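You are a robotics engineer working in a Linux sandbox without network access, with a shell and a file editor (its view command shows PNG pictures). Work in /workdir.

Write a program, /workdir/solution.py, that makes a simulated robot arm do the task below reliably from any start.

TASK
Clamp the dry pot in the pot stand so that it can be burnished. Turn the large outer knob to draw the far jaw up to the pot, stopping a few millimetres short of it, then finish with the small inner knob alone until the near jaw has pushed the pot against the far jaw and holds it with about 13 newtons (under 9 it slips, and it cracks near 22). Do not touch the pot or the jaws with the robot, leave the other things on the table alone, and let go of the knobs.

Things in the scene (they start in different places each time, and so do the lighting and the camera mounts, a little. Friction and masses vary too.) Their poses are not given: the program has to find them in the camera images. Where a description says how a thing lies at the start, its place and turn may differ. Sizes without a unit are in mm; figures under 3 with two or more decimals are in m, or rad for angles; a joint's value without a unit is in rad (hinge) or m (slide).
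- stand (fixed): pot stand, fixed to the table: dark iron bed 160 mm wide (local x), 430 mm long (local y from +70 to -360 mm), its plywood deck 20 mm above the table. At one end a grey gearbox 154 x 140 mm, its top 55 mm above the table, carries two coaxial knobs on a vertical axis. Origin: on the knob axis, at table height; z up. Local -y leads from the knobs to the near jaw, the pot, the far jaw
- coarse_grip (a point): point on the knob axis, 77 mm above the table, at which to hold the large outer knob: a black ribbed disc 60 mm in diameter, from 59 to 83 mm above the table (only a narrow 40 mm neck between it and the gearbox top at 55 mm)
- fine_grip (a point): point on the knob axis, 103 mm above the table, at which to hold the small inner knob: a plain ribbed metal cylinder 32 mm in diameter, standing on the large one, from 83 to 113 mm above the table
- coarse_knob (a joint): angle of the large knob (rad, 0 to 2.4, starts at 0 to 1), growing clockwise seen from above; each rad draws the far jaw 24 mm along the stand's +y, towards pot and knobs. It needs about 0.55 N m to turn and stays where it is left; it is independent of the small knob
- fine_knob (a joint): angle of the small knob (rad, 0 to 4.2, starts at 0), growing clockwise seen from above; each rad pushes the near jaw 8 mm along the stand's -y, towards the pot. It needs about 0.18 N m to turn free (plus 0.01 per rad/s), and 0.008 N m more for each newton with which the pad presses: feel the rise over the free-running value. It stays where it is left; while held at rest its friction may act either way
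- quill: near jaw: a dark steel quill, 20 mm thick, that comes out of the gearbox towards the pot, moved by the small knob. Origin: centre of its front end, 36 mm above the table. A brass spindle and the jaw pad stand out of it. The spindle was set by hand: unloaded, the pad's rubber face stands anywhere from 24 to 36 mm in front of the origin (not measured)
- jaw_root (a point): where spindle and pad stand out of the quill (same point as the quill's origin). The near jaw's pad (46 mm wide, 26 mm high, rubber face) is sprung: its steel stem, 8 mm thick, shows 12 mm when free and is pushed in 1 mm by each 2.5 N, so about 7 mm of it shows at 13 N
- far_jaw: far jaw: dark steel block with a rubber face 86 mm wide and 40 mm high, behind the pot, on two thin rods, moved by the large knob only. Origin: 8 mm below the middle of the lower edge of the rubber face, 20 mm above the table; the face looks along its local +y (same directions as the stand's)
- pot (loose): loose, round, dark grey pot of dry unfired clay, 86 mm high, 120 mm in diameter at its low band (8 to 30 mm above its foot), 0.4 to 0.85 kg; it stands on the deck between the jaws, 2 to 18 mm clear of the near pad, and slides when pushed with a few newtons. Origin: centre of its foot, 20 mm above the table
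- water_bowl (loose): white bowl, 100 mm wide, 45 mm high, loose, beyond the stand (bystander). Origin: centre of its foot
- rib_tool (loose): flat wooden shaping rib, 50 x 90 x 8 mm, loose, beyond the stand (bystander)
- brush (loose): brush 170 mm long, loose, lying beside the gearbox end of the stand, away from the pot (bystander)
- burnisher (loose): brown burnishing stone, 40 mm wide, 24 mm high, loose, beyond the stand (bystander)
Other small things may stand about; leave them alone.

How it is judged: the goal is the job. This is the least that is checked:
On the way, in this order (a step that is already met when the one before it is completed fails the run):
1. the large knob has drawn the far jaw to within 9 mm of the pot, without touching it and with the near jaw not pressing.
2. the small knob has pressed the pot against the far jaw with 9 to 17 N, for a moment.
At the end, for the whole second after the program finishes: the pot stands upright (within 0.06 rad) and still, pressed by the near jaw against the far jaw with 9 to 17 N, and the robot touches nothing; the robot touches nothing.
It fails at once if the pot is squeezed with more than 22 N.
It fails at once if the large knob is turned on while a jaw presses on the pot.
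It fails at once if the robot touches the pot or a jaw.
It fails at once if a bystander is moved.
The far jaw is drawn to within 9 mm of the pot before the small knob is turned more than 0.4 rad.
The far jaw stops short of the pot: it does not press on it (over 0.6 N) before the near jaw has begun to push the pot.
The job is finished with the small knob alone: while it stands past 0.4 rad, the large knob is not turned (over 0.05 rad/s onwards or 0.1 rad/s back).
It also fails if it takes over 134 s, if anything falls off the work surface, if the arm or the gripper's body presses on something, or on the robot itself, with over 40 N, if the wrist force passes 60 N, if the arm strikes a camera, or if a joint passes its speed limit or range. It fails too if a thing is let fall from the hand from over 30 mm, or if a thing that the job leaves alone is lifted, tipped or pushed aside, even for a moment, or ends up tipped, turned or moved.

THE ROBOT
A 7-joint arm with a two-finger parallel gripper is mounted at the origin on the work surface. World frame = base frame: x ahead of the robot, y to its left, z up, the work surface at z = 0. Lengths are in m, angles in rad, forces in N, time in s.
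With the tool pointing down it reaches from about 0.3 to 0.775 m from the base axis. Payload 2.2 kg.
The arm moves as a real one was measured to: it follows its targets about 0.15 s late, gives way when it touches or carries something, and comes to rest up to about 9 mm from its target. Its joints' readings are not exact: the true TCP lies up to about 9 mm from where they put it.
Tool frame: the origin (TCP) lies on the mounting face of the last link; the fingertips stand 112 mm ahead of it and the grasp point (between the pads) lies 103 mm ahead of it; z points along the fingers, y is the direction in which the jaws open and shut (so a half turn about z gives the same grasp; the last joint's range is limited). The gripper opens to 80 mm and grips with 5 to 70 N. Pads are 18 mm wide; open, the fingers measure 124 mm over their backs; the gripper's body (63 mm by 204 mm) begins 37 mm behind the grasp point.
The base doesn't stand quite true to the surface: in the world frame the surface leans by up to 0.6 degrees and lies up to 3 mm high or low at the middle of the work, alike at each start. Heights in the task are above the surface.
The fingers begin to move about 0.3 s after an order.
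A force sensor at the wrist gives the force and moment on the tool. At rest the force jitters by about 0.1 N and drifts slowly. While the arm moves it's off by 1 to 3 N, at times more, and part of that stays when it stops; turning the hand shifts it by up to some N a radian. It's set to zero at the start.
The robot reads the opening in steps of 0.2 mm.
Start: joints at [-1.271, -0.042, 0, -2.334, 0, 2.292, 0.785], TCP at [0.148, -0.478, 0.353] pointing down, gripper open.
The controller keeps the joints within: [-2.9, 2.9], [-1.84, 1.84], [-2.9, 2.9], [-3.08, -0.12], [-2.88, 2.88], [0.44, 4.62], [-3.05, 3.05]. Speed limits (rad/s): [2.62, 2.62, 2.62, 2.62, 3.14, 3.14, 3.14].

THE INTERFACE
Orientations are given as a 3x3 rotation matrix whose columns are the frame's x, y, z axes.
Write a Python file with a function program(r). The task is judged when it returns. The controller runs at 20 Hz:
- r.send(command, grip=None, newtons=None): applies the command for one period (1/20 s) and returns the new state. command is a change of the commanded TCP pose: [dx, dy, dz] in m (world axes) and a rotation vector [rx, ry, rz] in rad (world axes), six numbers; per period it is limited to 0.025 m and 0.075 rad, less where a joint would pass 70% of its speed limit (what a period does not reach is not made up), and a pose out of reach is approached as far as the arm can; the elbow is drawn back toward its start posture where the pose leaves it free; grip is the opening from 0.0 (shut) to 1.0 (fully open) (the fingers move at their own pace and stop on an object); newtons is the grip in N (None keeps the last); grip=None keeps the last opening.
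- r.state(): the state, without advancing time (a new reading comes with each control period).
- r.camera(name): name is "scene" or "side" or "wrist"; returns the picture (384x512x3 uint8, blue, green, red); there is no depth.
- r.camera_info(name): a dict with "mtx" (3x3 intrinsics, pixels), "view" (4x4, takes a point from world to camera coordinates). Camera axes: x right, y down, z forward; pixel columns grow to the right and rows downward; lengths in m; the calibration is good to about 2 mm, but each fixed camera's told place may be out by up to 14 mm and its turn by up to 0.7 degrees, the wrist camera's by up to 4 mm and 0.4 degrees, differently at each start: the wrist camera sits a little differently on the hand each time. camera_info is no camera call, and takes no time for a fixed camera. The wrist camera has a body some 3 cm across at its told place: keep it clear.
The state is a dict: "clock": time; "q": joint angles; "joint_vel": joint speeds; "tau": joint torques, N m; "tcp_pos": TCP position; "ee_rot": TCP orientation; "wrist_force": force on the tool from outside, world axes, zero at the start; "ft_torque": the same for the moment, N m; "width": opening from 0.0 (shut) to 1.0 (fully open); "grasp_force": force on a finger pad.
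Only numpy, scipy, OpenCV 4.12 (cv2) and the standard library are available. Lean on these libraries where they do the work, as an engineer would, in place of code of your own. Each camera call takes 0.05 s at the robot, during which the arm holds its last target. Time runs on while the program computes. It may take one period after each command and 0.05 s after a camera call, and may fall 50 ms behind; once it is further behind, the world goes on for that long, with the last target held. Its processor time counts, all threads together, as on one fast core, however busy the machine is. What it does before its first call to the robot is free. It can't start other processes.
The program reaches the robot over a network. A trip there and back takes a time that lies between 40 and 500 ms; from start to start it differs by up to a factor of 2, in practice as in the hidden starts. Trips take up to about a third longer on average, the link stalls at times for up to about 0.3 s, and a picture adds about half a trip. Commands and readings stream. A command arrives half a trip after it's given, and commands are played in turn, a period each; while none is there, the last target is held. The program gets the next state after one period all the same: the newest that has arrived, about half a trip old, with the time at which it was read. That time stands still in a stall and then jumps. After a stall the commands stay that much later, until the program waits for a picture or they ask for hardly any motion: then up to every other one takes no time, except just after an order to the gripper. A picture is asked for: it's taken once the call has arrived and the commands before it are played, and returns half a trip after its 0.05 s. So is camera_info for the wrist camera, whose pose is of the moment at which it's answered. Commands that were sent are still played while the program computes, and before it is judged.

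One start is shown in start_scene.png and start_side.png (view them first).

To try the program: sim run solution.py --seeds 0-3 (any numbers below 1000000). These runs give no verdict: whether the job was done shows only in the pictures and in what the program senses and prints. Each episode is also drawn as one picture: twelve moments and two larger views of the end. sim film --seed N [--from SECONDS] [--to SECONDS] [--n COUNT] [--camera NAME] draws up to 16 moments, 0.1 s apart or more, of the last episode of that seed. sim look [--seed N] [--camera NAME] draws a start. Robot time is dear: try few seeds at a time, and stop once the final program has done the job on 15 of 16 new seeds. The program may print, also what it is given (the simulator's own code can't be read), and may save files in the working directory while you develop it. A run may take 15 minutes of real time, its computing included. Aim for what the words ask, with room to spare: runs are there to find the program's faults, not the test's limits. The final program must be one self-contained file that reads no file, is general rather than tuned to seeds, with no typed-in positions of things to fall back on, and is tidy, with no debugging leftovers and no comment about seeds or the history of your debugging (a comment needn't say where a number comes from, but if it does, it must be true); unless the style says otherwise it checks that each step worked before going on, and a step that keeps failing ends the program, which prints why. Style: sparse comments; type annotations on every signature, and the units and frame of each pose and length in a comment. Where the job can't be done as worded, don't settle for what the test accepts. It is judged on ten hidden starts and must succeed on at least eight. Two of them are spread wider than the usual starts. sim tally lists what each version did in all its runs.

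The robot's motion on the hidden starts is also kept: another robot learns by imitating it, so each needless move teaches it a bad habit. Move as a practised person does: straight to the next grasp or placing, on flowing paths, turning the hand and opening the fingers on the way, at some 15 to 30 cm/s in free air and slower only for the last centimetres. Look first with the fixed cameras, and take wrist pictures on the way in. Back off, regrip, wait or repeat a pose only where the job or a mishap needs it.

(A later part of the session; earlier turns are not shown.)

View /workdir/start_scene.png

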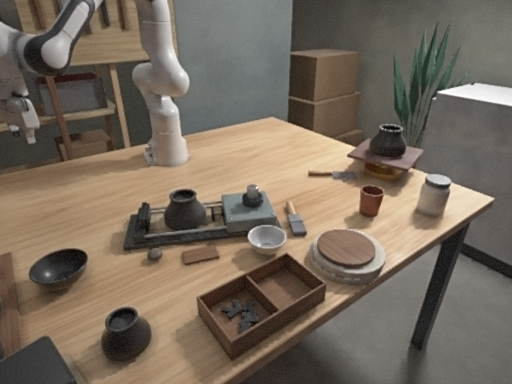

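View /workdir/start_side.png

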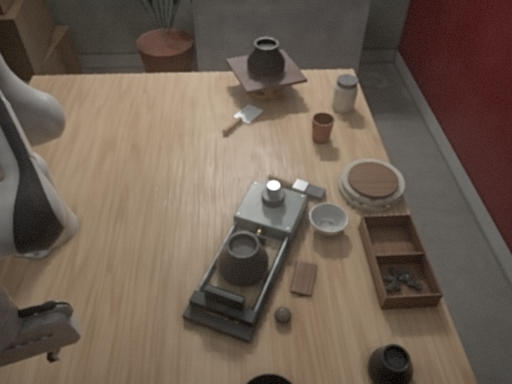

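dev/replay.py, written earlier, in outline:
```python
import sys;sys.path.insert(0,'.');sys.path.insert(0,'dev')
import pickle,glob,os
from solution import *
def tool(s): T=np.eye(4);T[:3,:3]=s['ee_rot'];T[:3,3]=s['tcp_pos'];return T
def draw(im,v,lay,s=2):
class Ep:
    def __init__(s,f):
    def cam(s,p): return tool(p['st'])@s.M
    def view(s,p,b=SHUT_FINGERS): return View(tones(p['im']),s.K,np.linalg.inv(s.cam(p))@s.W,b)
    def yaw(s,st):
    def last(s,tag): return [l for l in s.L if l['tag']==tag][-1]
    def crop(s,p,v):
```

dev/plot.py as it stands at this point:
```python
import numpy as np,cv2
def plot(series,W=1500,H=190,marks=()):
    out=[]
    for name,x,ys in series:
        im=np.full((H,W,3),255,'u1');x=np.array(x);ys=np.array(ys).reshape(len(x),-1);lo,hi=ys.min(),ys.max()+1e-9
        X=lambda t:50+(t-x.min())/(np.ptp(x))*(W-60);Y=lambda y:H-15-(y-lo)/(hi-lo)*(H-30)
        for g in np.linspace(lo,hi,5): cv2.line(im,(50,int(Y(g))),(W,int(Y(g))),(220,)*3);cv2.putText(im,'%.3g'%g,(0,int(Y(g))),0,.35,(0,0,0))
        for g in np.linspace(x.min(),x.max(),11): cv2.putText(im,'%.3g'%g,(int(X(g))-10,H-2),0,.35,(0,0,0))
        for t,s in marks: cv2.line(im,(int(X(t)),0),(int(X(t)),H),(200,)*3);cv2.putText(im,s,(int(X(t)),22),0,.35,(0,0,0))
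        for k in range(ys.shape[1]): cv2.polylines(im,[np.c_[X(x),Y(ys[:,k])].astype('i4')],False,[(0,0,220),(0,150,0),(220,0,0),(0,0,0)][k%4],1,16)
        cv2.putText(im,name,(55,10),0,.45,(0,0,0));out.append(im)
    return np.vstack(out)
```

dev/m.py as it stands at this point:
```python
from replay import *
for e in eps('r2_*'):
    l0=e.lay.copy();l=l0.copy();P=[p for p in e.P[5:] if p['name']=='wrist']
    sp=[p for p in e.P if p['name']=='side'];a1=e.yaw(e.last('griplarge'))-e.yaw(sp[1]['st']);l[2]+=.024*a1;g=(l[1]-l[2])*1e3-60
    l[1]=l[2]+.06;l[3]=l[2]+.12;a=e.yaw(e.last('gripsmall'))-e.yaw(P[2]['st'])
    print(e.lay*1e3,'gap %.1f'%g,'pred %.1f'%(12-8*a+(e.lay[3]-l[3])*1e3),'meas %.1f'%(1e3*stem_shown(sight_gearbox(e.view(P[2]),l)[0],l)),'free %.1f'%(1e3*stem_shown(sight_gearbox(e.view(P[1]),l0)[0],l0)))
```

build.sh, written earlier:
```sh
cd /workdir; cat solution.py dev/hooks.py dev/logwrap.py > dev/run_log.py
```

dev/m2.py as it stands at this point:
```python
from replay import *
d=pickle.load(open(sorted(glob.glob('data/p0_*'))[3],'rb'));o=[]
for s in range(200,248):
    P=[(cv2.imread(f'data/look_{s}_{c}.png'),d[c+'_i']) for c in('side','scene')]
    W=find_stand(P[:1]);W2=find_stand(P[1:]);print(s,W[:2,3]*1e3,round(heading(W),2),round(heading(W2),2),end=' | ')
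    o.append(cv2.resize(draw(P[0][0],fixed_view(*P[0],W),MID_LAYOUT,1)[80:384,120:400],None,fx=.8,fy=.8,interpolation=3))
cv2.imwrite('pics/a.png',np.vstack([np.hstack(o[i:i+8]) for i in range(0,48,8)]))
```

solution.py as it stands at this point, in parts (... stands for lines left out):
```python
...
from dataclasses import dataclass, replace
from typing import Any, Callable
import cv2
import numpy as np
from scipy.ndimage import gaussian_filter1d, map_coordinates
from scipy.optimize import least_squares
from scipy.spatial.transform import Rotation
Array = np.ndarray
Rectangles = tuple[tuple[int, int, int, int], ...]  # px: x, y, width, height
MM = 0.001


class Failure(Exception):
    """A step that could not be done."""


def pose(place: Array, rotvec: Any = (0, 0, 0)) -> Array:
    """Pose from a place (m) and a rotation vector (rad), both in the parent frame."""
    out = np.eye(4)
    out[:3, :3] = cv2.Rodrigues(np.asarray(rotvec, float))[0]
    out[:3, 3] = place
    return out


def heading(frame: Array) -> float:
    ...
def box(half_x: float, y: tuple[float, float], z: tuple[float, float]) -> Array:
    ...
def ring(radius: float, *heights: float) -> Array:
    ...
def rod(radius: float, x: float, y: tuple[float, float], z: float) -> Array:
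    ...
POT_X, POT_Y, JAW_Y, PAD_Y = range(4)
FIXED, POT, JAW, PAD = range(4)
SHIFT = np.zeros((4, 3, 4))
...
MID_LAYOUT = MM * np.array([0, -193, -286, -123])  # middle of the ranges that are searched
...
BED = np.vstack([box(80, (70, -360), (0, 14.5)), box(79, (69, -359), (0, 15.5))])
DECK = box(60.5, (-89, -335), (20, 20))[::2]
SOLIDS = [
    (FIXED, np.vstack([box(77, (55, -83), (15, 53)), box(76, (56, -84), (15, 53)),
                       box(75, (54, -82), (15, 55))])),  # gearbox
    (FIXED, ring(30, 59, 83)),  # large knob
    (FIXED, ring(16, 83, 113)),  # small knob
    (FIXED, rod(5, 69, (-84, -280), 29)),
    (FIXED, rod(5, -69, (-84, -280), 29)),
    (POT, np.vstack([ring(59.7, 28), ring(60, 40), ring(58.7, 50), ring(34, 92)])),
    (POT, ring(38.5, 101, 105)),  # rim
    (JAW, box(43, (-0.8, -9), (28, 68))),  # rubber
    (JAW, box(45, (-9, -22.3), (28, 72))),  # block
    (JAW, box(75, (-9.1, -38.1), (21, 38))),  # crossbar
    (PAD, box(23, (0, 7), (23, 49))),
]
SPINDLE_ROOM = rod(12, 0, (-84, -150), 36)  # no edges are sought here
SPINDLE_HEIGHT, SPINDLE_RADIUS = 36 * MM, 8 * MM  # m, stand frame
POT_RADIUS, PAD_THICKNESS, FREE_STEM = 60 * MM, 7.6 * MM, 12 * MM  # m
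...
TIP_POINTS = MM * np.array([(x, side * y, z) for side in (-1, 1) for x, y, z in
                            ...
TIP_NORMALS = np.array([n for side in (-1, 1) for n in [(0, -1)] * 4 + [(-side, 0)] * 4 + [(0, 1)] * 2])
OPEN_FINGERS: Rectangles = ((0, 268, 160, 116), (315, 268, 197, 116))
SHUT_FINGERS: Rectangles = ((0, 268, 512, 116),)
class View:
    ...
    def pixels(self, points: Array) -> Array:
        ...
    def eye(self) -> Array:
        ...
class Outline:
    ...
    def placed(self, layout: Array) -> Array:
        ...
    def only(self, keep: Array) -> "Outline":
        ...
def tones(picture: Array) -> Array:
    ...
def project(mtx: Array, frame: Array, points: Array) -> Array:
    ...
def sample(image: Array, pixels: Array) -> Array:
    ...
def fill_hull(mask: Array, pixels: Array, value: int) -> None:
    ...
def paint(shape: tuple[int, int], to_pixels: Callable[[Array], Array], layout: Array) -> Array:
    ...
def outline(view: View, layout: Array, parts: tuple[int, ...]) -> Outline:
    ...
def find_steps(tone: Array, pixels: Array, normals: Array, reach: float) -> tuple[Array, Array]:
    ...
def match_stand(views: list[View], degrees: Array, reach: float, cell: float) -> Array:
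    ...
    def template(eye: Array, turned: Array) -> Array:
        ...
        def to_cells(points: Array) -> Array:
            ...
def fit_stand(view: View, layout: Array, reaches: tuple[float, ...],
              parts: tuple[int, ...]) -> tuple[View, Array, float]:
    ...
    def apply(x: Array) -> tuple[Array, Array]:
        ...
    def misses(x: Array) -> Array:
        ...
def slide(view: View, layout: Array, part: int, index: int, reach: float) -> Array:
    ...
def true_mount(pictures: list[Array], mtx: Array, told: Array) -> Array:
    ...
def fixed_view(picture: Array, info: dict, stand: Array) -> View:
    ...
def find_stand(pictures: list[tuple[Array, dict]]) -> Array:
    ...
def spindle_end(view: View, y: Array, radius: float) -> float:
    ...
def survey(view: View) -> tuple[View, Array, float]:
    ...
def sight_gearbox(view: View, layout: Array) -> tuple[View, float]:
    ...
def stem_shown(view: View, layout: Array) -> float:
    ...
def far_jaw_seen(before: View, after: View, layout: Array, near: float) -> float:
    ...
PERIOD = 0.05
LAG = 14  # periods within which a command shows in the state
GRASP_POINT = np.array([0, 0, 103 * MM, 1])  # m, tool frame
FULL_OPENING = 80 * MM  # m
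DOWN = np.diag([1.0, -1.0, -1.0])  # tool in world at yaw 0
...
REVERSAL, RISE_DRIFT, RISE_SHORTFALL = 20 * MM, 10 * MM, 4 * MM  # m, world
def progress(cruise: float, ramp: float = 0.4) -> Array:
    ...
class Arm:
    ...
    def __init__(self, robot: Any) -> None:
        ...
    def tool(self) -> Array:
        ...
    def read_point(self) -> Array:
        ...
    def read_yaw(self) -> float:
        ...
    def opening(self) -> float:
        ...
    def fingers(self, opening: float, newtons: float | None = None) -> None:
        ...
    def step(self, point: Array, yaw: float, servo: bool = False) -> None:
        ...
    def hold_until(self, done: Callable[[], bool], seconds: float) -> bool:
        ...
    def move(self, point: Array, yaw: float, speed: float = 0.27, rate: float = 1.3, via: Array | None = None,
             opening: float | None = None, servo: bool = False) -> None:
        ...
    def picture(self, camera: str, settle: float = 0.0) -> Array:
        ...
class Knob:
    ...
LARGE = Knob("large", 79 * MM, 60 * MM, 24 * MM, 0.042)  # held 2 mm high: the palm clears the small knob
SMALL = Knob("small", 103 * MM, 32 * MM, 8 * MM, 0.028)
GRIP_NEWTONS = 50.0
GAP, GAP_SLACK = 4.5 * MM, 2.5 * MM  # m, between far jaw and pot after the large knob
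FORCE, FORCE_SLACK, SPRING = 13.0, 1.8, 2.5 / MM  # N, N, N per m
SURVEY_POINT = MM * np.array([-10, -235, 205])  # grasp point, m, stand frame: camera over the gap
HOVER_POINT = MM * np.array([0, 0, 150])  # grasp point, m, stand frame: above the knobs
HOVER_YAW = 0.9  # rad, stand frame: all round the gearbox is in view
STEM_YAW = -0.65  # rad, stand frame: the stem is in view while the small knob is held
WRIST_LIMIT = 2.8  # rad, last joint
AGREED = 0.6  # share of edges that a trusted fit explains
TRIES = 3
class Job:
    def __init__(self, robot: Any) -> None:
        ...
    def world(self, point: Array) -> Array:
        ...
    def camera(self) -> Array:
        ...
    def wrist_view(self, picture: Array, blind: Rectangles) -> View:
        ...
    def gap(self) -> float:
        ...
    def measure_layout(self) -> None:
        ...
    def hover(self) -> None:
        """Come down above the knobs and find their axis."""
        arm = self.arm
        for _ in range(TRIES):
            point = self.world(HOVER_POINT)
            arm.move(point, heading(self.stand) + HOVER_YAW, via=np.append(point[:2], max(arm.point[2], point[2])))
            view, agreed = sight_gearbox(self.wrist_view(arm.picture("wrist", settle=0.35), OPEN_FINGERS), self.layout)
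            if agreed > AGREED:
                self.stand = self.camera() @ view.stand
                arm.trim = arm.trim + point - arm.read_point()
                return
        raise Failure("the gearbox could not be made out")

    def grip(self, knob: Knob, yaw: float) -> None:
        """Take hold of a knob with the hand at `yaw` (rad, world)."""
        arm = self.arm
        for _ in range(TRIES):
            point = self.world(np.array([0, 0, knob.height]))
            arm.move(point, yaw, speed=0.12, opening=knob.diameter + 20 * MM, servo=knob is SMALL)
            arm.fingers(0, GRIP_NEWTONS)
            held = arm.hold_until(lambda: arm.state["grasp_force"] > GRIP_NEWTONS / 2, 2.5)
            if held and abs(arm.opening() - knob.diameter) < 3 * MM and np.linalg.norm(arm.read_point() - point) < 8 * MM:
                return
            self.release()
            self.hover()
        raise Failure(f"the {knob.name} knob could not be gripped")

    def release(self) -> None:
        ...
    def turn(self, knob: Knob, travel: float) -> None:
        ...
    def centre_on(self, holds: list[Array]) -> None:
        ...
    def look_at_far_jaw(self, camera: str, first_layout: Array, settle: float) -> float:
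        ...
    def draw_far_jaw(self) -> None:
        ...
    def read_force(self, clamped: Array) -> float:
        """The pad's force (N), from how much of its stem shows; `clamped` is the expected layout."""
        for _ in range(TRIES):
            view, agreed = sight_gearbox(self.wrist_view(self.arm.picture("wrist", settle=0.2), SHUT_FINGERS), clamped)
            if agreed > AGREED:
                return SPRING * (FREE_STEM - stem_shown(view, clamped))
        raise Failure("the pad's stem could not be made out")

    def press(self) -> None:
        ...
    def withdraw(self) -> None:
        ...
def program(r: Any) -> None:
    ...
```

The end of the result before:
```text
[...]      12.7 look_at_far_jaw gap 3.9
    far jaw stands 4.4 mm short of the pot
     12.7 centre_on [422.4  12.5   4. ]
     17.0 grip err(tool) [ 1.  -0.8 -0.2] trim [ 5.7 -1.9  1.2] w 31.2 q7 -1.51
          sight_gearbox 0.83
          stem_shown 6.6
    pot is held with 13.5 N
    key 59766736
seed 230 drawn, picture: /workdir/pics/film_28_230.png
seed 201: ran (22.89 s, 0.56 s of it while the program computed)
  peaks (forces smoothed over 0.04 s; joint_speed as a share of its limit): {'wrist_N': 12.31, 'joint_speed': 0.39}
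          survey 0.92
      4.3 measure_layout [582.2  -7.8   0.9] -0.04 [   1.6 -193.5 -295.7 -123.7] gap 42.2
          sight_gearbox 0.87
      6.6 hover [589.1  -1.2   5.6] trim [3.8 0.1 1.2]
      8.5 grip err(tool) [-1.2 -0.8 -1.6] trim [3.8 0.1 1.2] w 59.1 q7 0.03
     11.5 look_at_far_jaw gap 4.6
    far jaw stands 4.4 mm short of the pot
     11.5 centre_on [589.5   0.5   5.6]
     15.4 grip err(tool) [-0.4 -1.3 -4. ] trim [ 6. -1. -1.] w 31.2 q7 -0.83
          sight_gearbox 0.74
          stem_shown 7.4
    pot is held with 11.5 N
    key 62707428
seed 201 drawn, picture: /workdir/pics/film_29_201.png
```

```bash
cd /workdir; cat > dev/m.py <<'E'
from replay import *
from plot import plot
e=eps('r3_56754915*')[0];l=e.lay.copy();l[2]=l[1]-.0645
sp=[p for p in e.P if p['name']=='side'];b,a=[fixed_view(p['im'],e.d['infos']['side'],e.W) for p in sp]
b=replace(b,stand=b.stand@match_stand([b],np.arange(-1,1.1),.04,.004));b,_,ok=fit_stand(b,e.lay,(4,3,2),(0,));print(ok)
p=[p for p in e.P if p['name']=='wrist'][-1];l2=l.copy();l2[1]=l[2]+.06;l2[3]=l[2]+.12
cv2.imwrite('pics/a.png',np.vstack([np.hstack([draw(e.P[3]['im'],e.v1,e.lay),draw(p['im'],sight_gearbox(e.view(p),l2)[0],l2)]),np.hstack([draw(s['im'],b,x,4)[768:,400:1424] for s,x in zip(sp,(e.lay,l))])]))
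L=e.L;g=lambda k:np.array([l[k] for l in L]);t=g('clock');marks=[(L[i]['clock'],L[i]['tag']) for i in range(1,len(L)) if L[i]['tag']!=L[i-1]['tag']]
gp=g('tcp_pos')+.103*g('ee_rot')[:,:,2]
cv2.imwrite('pics/b.png',plot([('F',t,g('wrist_force')),('Mz',t,g('ft_torque')[:,2]),('gp',t,np.clip(gp-e.W[:3]@[0,0,.09,1],-.015,.02)),('cmd speed',t,np.linalg.norm(g('cmd')[:,:3],axis=1)*20),('q7',t,g('q')[:,6]),('w',t,g('width')*80)],marks=marks))
E
python3 dev/m.py
```

View /workdir/pics/a.png

View /workdir/pics/b.png

View /workdir/pics/film_25_224.png

```text
0.7181467181467182
```

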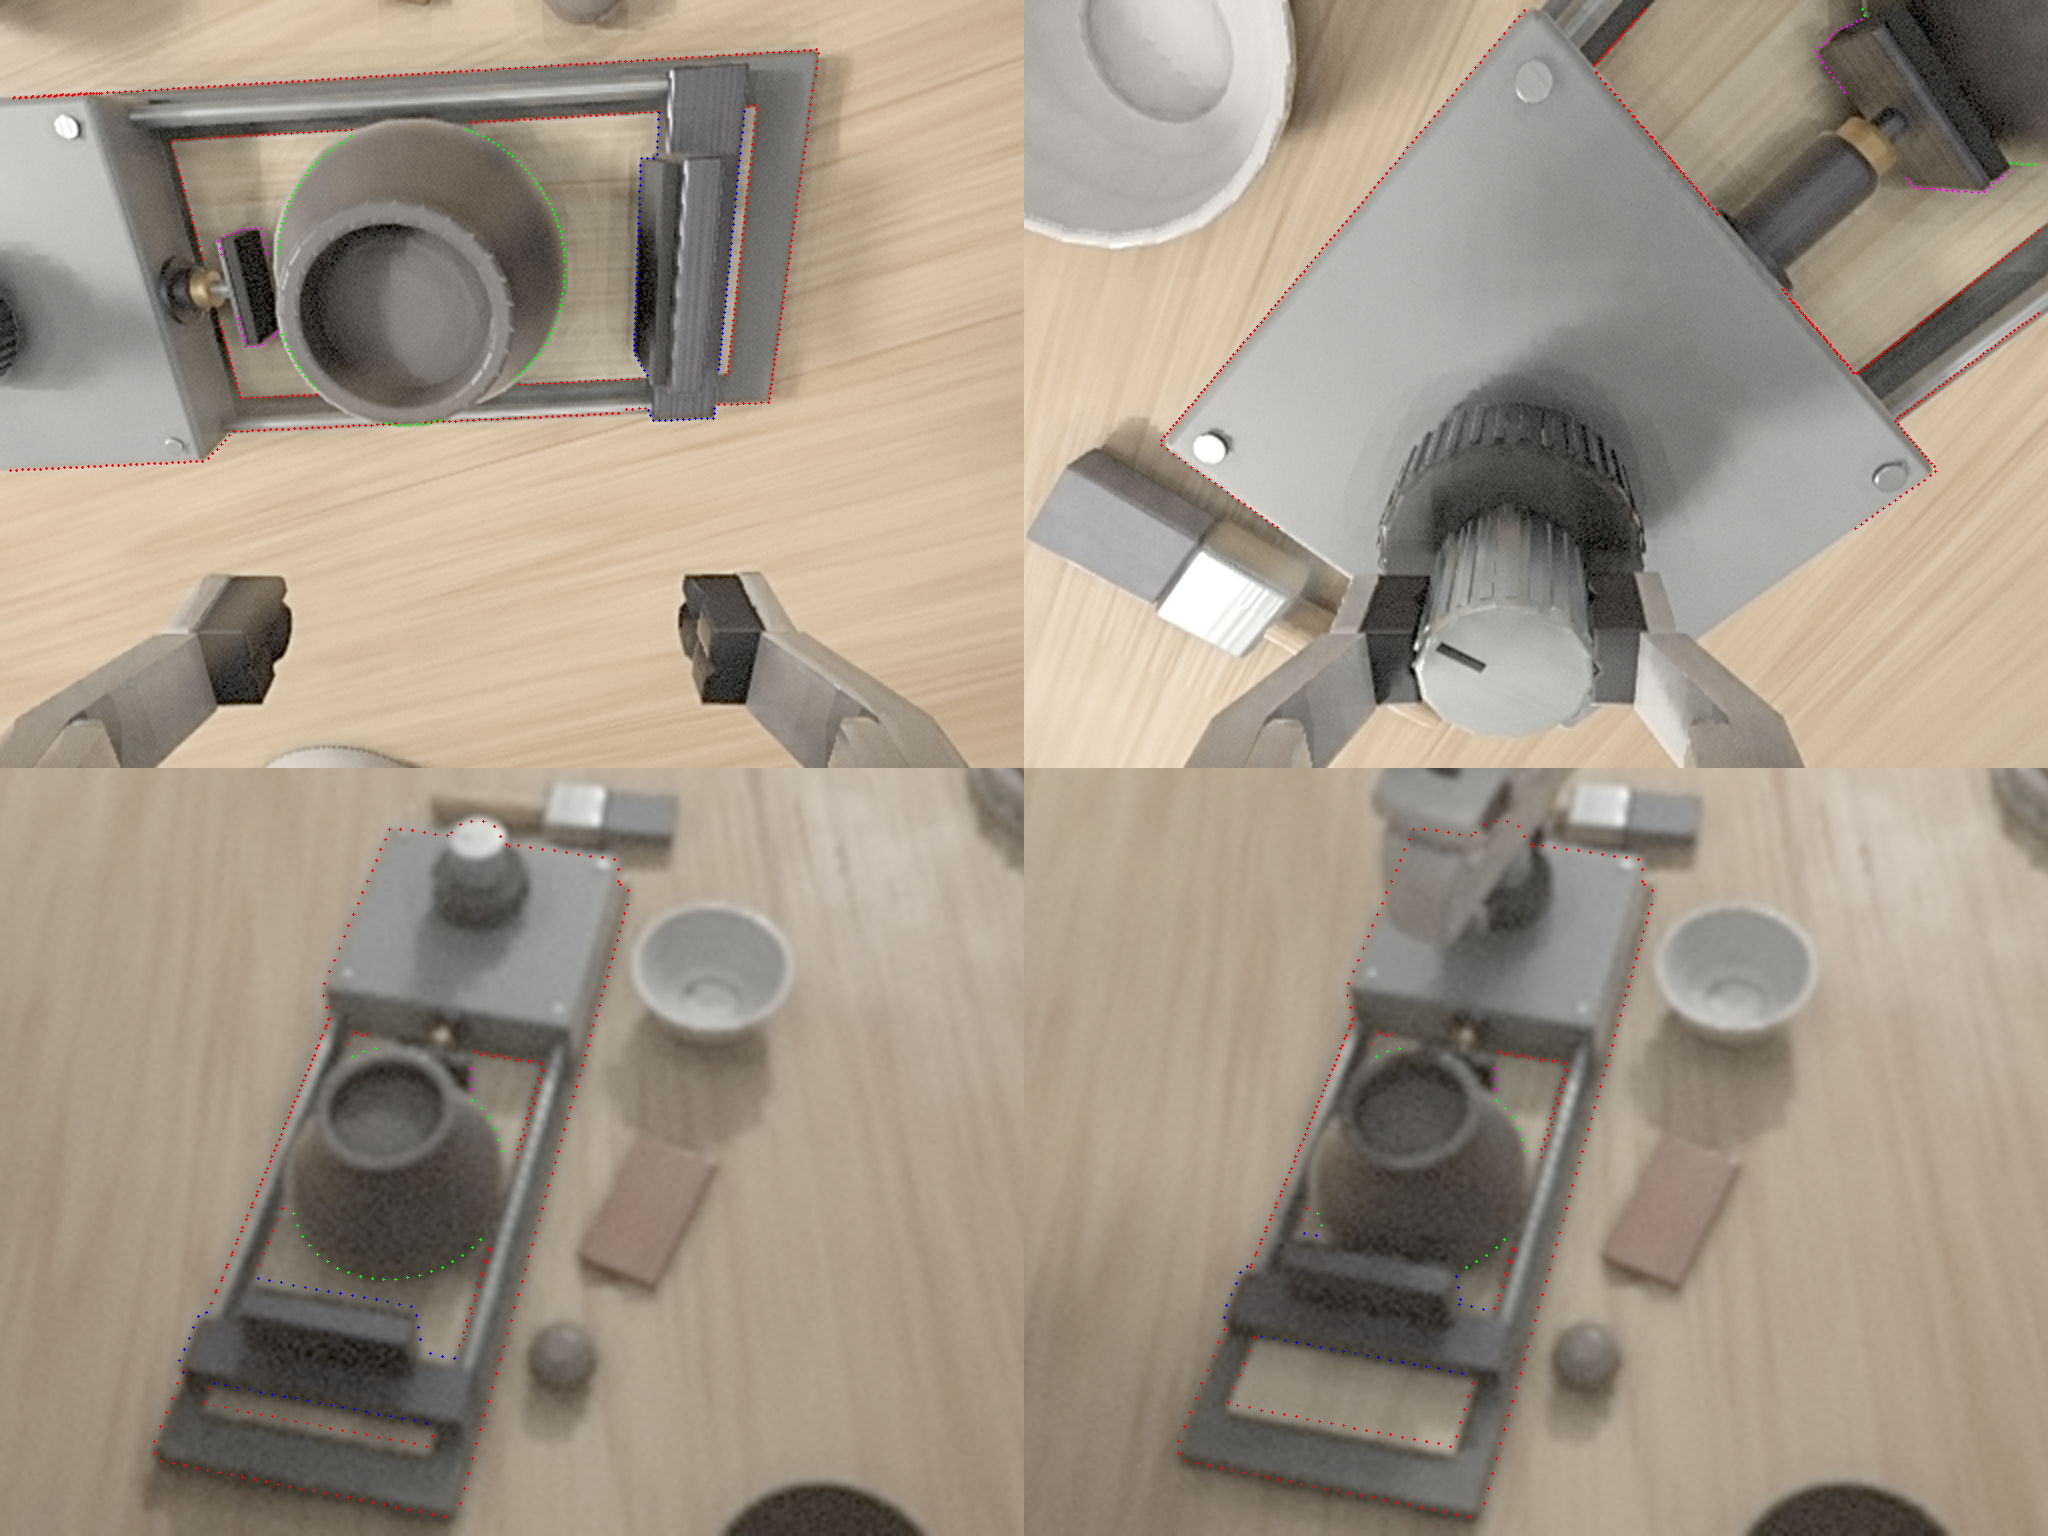

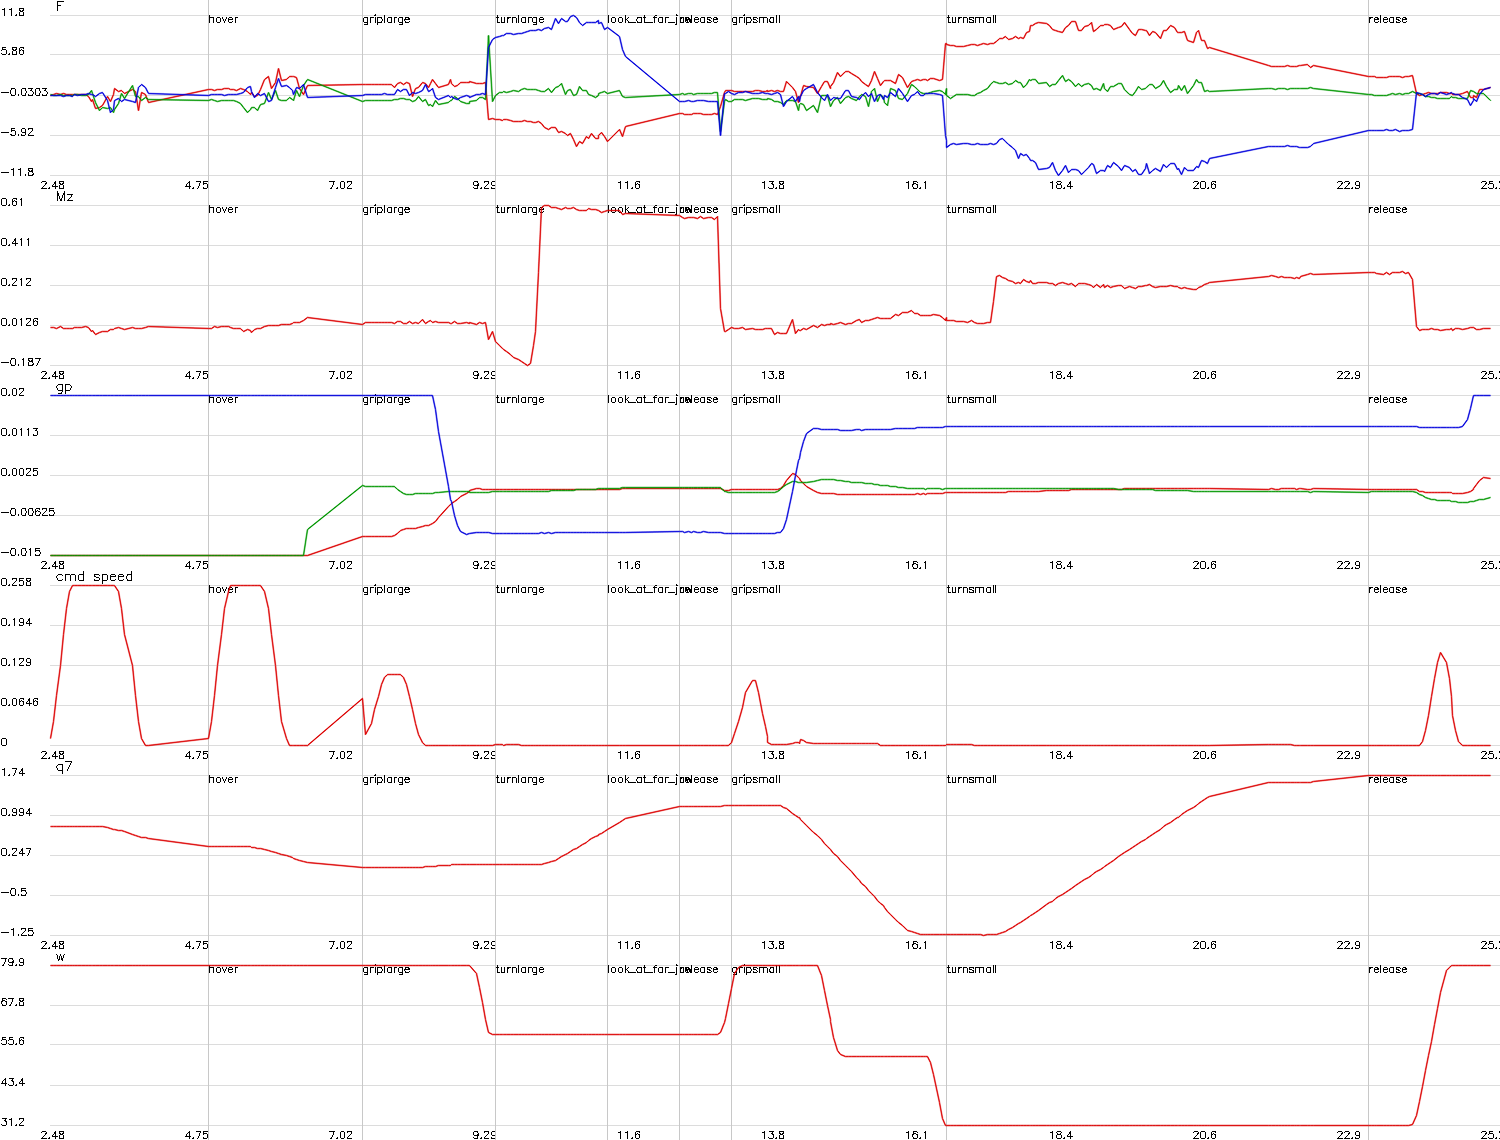

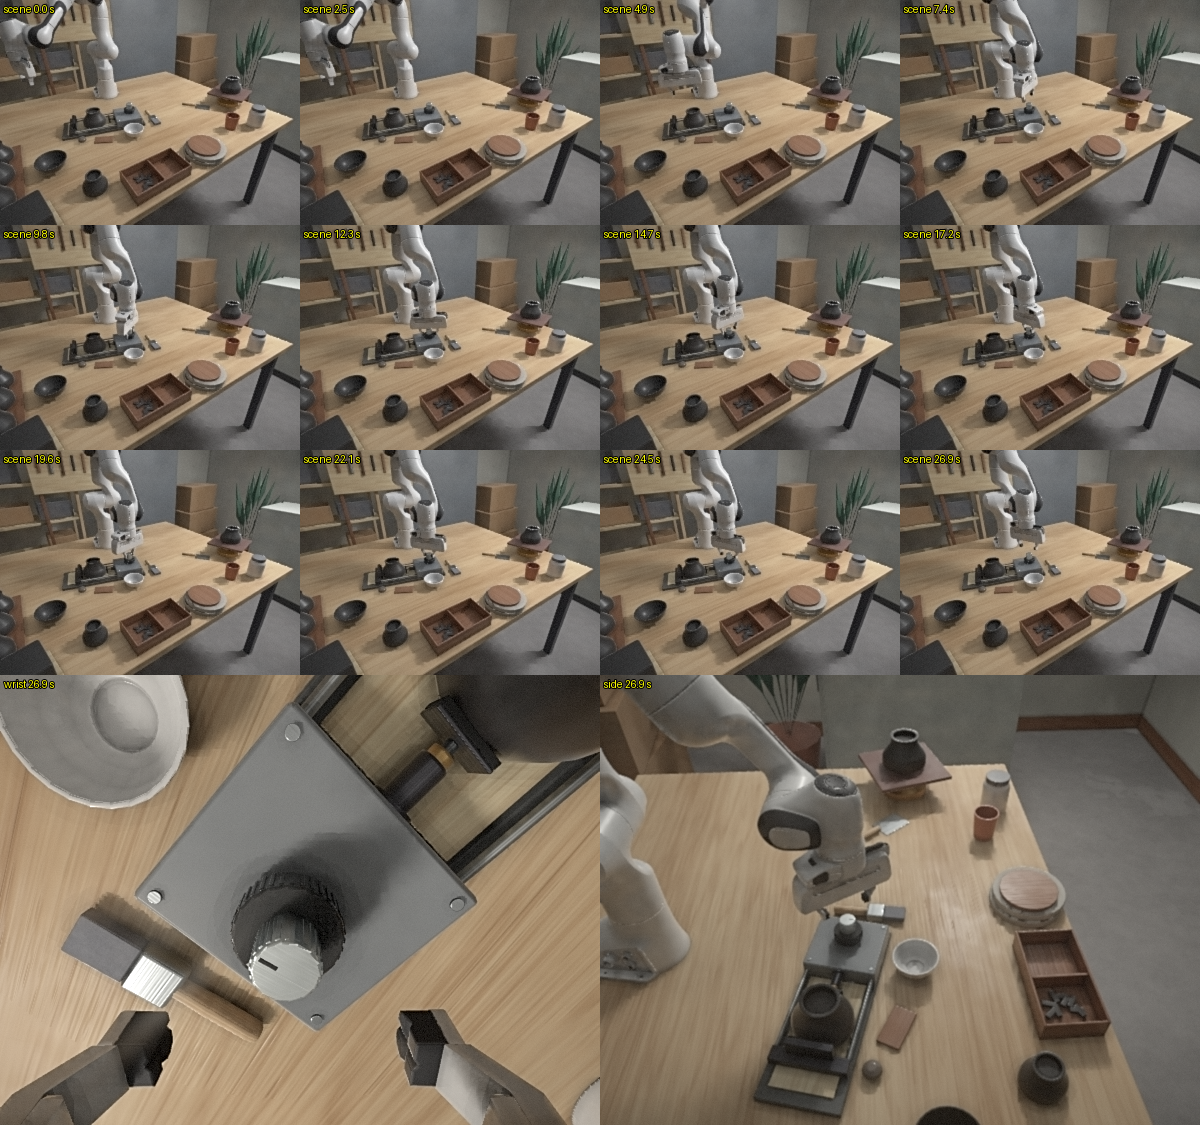

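```bash
cd /workdir; python3 - <<'E'
s=open('solution.py').read()
s=s.replace("rotvec: Any = (0, 0, 0)","rotvec: Array | tuple[float, float, float] = (0, 0, 0)")
s=s.replace('''            arm.move(point, yaw, speed=0.12, opening=knob.diameter + 20 * MM, servo=knob is SMALL)
''','''            rising = point[2] > arm.point[2]  # a descent keeps the trim found while hovering
            arm.move(point, yaw, speed=0.12, opening=knob.diameter + 20 * MM, servo=rising)
''')
s=s.replace('''            if held and abs(arm.opening() - knob.diameter) < 3 * MM and np.linalg.norm(arm.read_point() - point) < 8 * MM:
''','''            centred = np.linalg.norm(arm.read_point() - point) < 8 * MM
            if held and centred and abs(arm.opening() - knob.diameter) < 3 * MM:
''')
s=s.replace('''            view, agreed = sight_gearbox(self.wrist_view(arm.picture("wrist", settle=0.35), OPEN_FINGERS), self.layout)
''','''            picture = arm.picture("wrist", settle=0.35)
            view, agreed = sight_gearbox(self.wrist_view(picture, OPEN_FINGERS), self.layout)
''')
s=s.replace('''            view, agreed = sight_gearbox(self.wrist_view(self.arm.picture("wrist", settle=0.2), SHUT_FINGERS), clamped)
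''','''            picture = self.arm.picture("wrist", settle=0.2)
            view, agreed = sight_gearbox(self.wrist_view(picture, SHUT_FINGERS), clamped)
''')
open('solution.py','w').write(s)
E
awk 'length>120' solution.py; sim run solution.py --seeds 1000-1007 | grep -v -e printed
```

```text
seed 1000: ran (22.64 s, 0.55 s of it while the program computed)
  peaks (forces smoothed over 0.04 s; joint_speed as a share of its limit): {'wrist_N': 10.7, 'joint_speed': 0.39}
    far jaw stands 4.4 mm short of the pot
    pot is held with 13.5 N
seed 1001: ran (9.41 s, 0.64 s of it while the program computed)
  peaks (forces smoothed over 0.04 s; joint_speed as a share of its limit): {'wrist_N': 1.76, 'joint_speed': 0.15}
    stopped: the pot and the jaws could not be made out
seed 1002: ran (26.16 s, 0.52 s of it while the program computed)
  peaks (forces smoothed over 0.04 s; joint_speed as a share of its limit): {'wrist_N': 12.22, 'joint_speed': 0.39}
    far jaw stands 4.4 mm short of the pot
    pot is held with 12.2 N
seed 1003: ran (24.9 s, 0.63 s of it while the program computed)
  peaks (forces smoothed over 0.04 s; joint_speed as a share of its limit): {'wrist_N': 13.8, 'joint_speed': 0.39}
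    far jaw stands 4.4 mm short of the pot
    pot is held with 13.6 N
seed 1004: ran (23.71 s, 0.54 s of it while the program computed)
  peaks (forces smoothed over 0.04 s; joint_speed as a share of its limit): {'wrist_N': 11.37, 'joint_speed': 0.38}
    far jaw stands 4.4 mm short of the pot
    pot is held with 13.1 N
seed 1005: ran (21.09 s, 0.53 s of it while the program computed)
  peaks (forces smoothed over 0.04 s; joint_speed as a share of its limit): {'wrist_N': 15.49, 'joint_speed': 0.39}
    far jaw stands 4.4 mm short of the pot
    pot is held with 13.6 N
seed 1006: ran (23.07 s, 0.53 s of it while the program computed)
  peaks (forces smoothed over 0.04 s; joint_speed as a share of its limit): {'wrist_N': 11.19, 'joint_speed': 0.38}
    far jaw stands 4.5 mm short of the pot
    pot is held with 13.4 N
seed 1007: ran (25.17 s, 0.62 s of it while the program computed)
  peaks (forces smoothed over 0.04 s; joint_speed as a share of its limit): {'wrist_N': 12.11, 'joint_speed': 0.39}
    far jaw stands 4.4 mm short of the pot
    pot is held with 13.0 N
seed 1000 drawn, picture: /workdir/pics/film_37_1000.png
seed 1001 drawn, picture: /workdir/pics/film_37_1001.png
seed 1002 drawn, picture: /workdir/pics/film_37_1002.png
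seed 1003 drawn, picture: /workdir/pics/film_37_1003.png
seed 1004 drawn, picture: /workdir/pics/film_37_1004.png
seed 1005 drawn, picture: /workdir/pics/film_37_1005.png
seed 1006 drawn, picture: /workdir/pics/film_37_1006.png
seed 1007 drawn, picture: /workdir/pics/film_37_1007.png
8 run
```

```bash
cd /workdir; sh dev/build.sh; sim run dev/run_log.py --seeds 1001; ls -t data | head -1; cat > dev/m.py <<'E'
from replay import *
f=sorted(glob.glob('data/r3_*'),key=os.path.getmtime)[-1];e=Ep(f);print(e.W0[:3,3]*1e3,heading(e.W0),e.lay*1e3,e.ok1,e.M)
cv2.imwrite('pics/a.png',np.vstack([np.hstack([draw(p['im'],fixed_view(p['im'],e.d['infos'][p['name']],e.W0),MID_LAYOUT) for p in e.P[:2]]),np.hstack([draw(e.P[3]['im'],e.v1,e.lay),cv2.resize(e.P[5]['im'],None,fx=2,fy=2)])]))
E
python3 dev/m.py
```

View /workdir/pics/a.png

```text
seed 1001: ran (9.41 s, 0.64 s of it while the program computed)
  peaks (forces smoothed over 0.04 s; joint_speed as a share of its limit): {'wrist_N': 1.76, 'joint_speed': 0.15}
  printed:
          survey 0.84
          survey 0.82
          survey 0.83
    stopped: the pot and the jaws could not be made out
    key 55744986
seed 1001 drawn, picture: /workdir/pics/film_38_1001.png
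1 run
r3_55744986.pkl
[540.4 -50.9   0. ] -0.1134464013796314 [   0.2 -201.4 -281.2 -118.9] 0.8408450704225352 [[-0.  -0.9 -0.4  0.1]
 [ 1.   0.  -0.   0. ]
 [ 0.  -0.4  0.9  0. ]
 [ 0.   0.   0.   1. ]]
```

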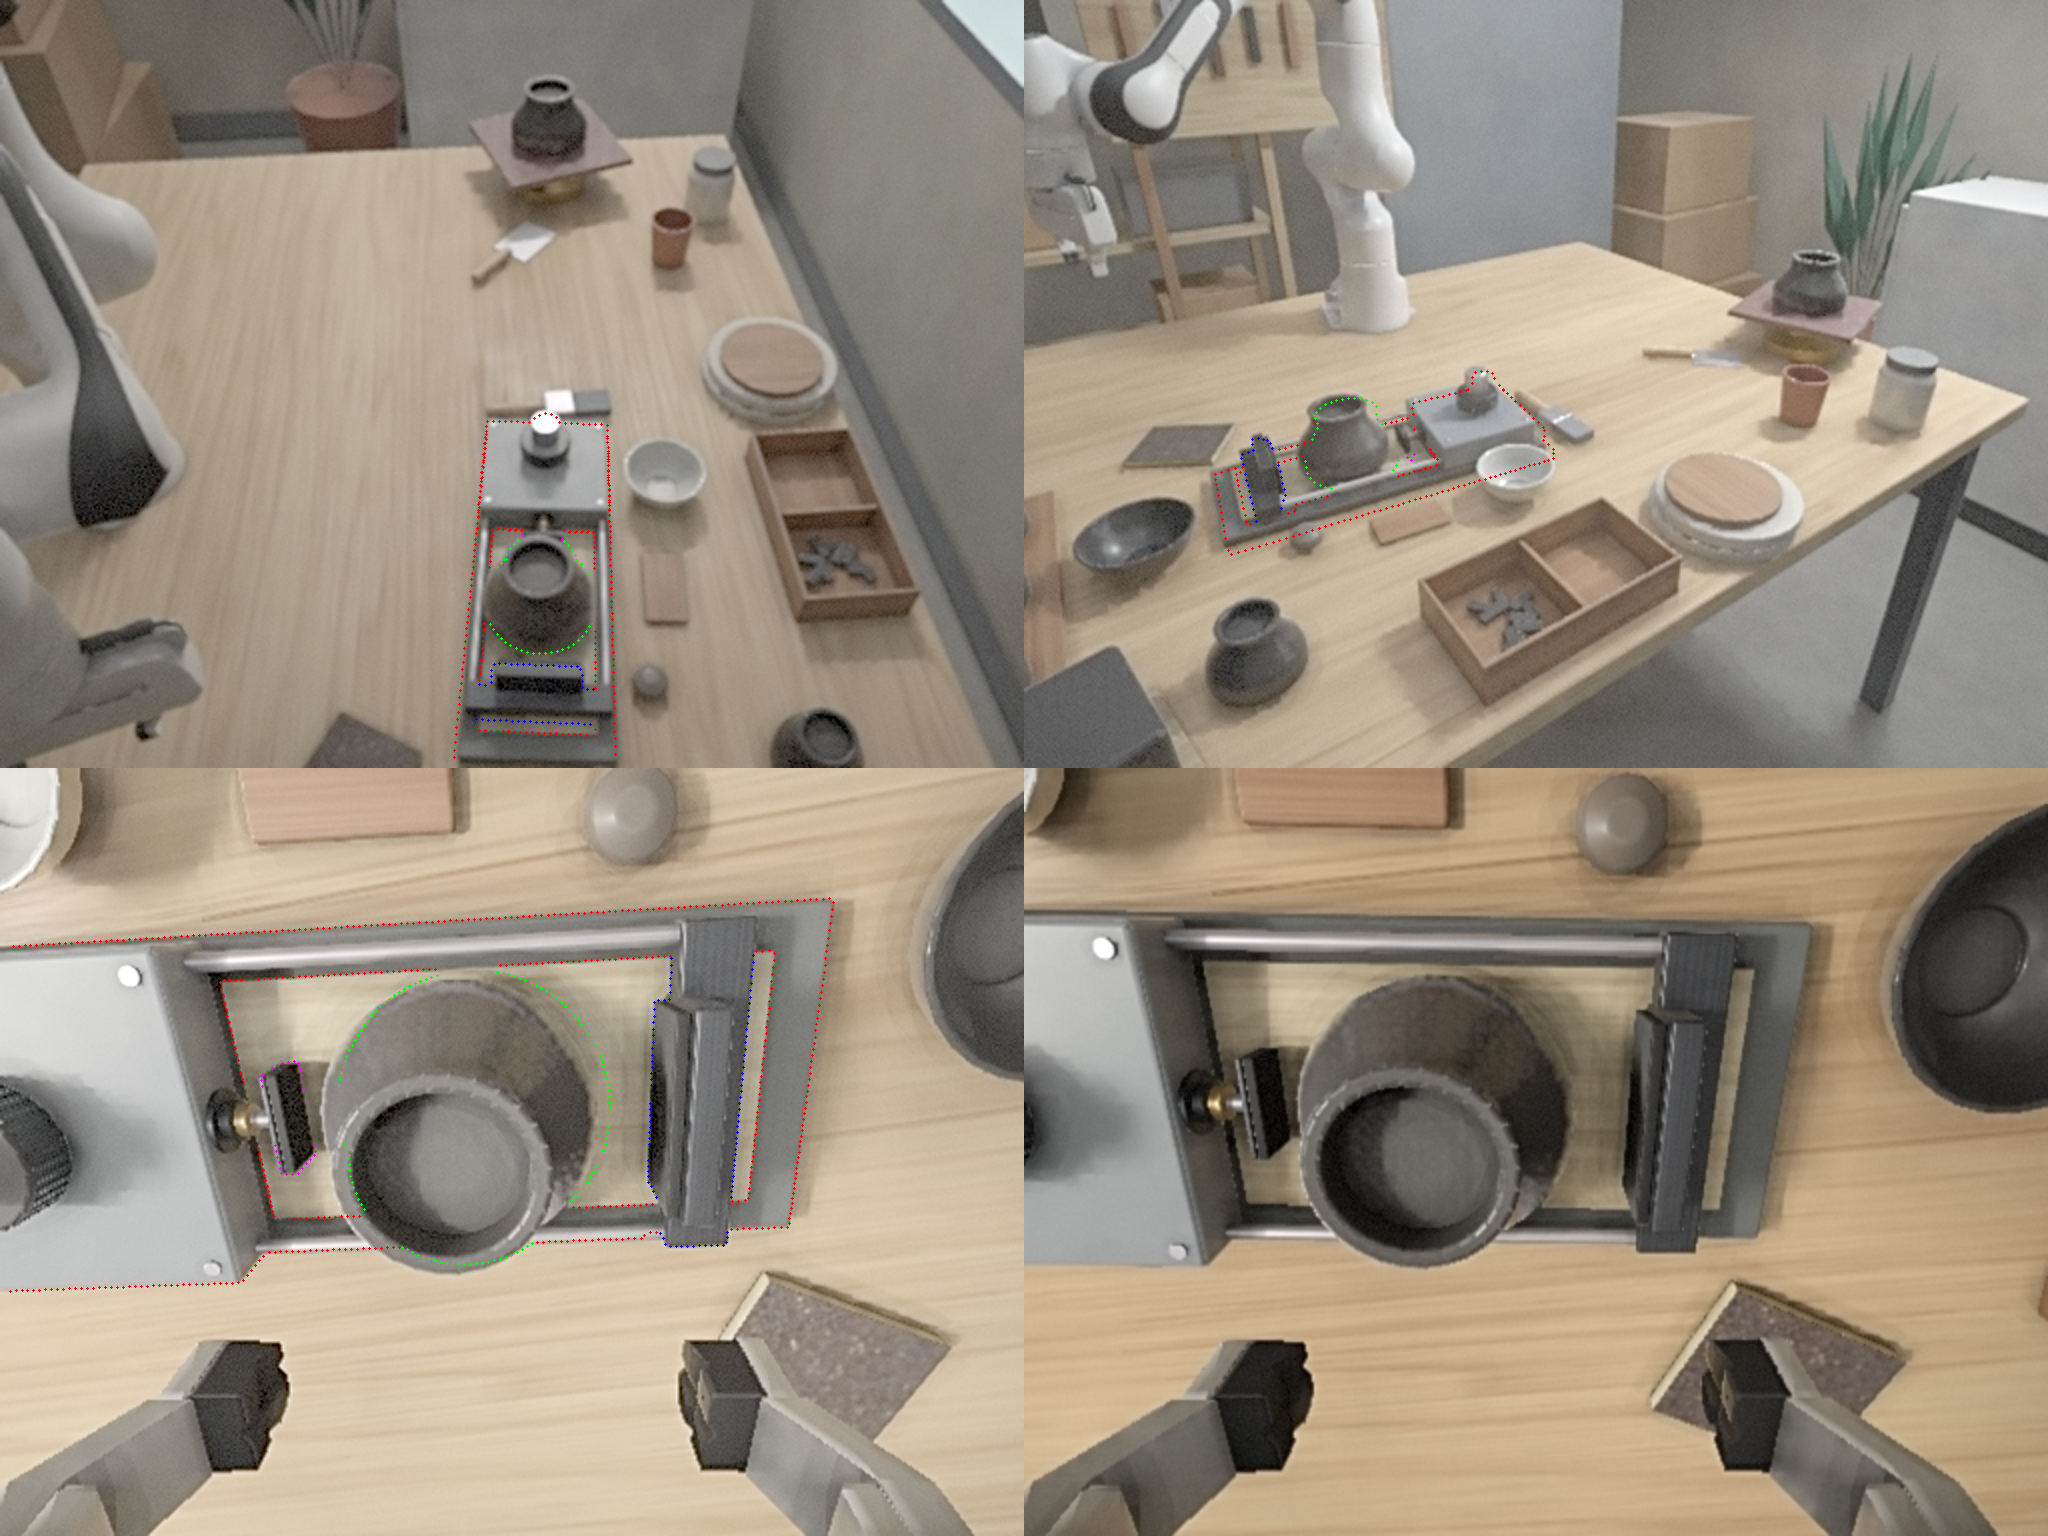

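```bash
cd /workdir; cat > dev/coll.py <<'E'
from replay import *
V=[]
for e in eps('e1_*')+eps('r2_*')+eps('r3_*'):
    ps=[e.P[3]]+[p for p in e.P[4:] if p['tag']=='measure_layout'][:1]
    if e.P[4]['tag']=='measure_layout': e.W=e.W1
    for p in ps:
        e.W=e.W1;v,l,ok=survey(e.view(p,OPEN_FINGERS))
        if l[1]<-.2: l[1]=-.1935;l[0]=-.002;v,l,ok=fit_stand(v,l,(3,2),(0,1,2,3))
        V.append((e.f,p['im'],v,l))
pickle.dump(V,open('data/surveys.pkl','wb'));print(len(V))
E
python3 dev/coll.py; cat > dev/m.py <<'E'
from replay import *
V=pickle.load(open('data/surveys.pkl','rb'))
from plot import plot
S=[]
# radial profile about the mouth
r=np.arange(24,44,.25);prof=[]
for f,im,v,l in V:
    a=np.linspace(0,6.28,72)[:,None];P=np.stack(np.broadcast_arrays(r*MM*np.cos(a)+l[0],r*MM*np.sin(a)+l[1],.1045),-1);prof.append(np.median(np.gradient(sample(v.tone[0],v.pixels(P)),axis=1),0))
S.append(('mouth',r,np.array(prof).T))
def scores(v,l,part,idx,mode):
    l0=l.copy();l0[idx]=MID_LAYOUT[idx] if part!=PAD else l[1]+.07
    e=outline(v,l0,(part,));P=e.points;N=e.normals
    if 'm' in mode and part==POT:
        m=ring(30.5,104.5);u=v.pixels(m+SHIFT[POT]@l0);n=u-u.mean(0);P=np.vstack([P,m]);N=np.vstack([N,n/np.linalg.norm(n,axis=1,keepdims=True)])
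    d=np.arange(-20,20,.5)*MM;T=l+d[:,None]*np.eye(4)[idx];px=v.pixels(P+(T@SHIFT[part].T)[:,None])
    pl=v.tone.sum(0) if 's' in mode else v.tone[1] if 'w' in mode else 10*v.tone[1]/v.tone[0] if 'r' in mode else v.tone[0]
    pl=cv2.GaussianBlur(pl,(0,0),.8);rise=sample(pl,px+1.5*N)-sample(pl,px-1.5*N)
    if 'c' in mode: rise=np.tanh(rise/1.5)
    s=rise.sum(1);return d,s/s[abs(d)<.0021].max()
for part,idx in ((POT,1),(JAW,2),(PAD,3)):
  for mode in ('s','sc','w','wc','r','rc','sm','scm','wcm','rcm')[:10 if part==POT else 6]:
    o=[]
    for f,im,v,l in V: d,s=scores(v,l,part,idx,mode);o.append(s[(abs(d)>.0039)&(abs(d)<(.02 if part!=PAD else .012))].max())
    print(part,mode,np.round(np.array(o)*100).astype(int),max(o).round(2))
cv2.imwrite('pics/a.png',plot(S,H=400))
E
python3 dev/m.py
```

View /workdir/pics/a.png

```text
16
1 s [49 70 60 69 49 52 51 54 61 57 48 54 63 52 61 75] 0.75
1 sc [73 76 77 71 68 70 64 58 77 63 65 67 82 67 79 87] 0.87
1 w [75 80 79 75 78 81 65 67 84 66 72 72 81 76 84 92] 0.92
1 wc [77 83 83 76 81 84 64 67 87 68 74 74 83 75 86 93] 0.93
1 r [ 85  86  82  80 100  95  65  87  93  68  89  85  90  94 102 106] 1.06
1 rc [ 85  89  90  88  98  99  72  88  94  76  90  86  93  95 102 106] 1.06
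1 sm [43 66 60 63 51 50 49 51 59 55 44 51 57 51 59 71] 0.71
1 scm [58 69 73 65 63 63 57 55 71 59 50 60 72 62 71 78] 0.78
1 wcm [80 84 85 79 83 87 68 69 91 72 77 78 85 79 88 94] 0.94
1 rcm [ 96 104 102 106 112 119  78  93 110 108 113 104 106  96 116 129] 1.29
2 s [35 28 75 28 27 26 72 32 24 22 20 28 27 70 23 28] 0.75
2 sc [57 52 90 49 52 47 86 51 42 39 47 50 47 88 42 49] 0.9
2 w [ 45  30  95  37  43  39 106  36  37  37  35  40  33 102  38  39] 1.06
2 wc [50 38 91 44 48 46 93 45 43 41 40 46 39 90 43 46] 0.93
2 r [48 23 70 30 56 36 98 30 36 40 38 39 30 86 45 38] 0.98
2 rc [50 29 91 36 59 43 93 41 44 39 44 41 36 85 48 48] 0.93
3 s [53 70 51 65 40 61 50 64 53 62 51 49 69 56 57 74] 0.74
3 sc [80 81 71 77 70 76 63 68 74 78 73 74 77 67 77 79] 0.81
3 w [ 73  65  68  69 100  77  62  58  91  66  76  77  73  70  52  58] 1.0
3 wc [ 83  80  81  77 101  76  67  65  93  74  86  87  73  80  54  62] 1.01
3 r [ 78  76 113 128 255 210 101  71 225 134 323 140 138 112 100 102] 3.23
3 rc [ 64 110 160 154 227 178 115  94 197 146 246 155 118 169  90 122] 2.46
```

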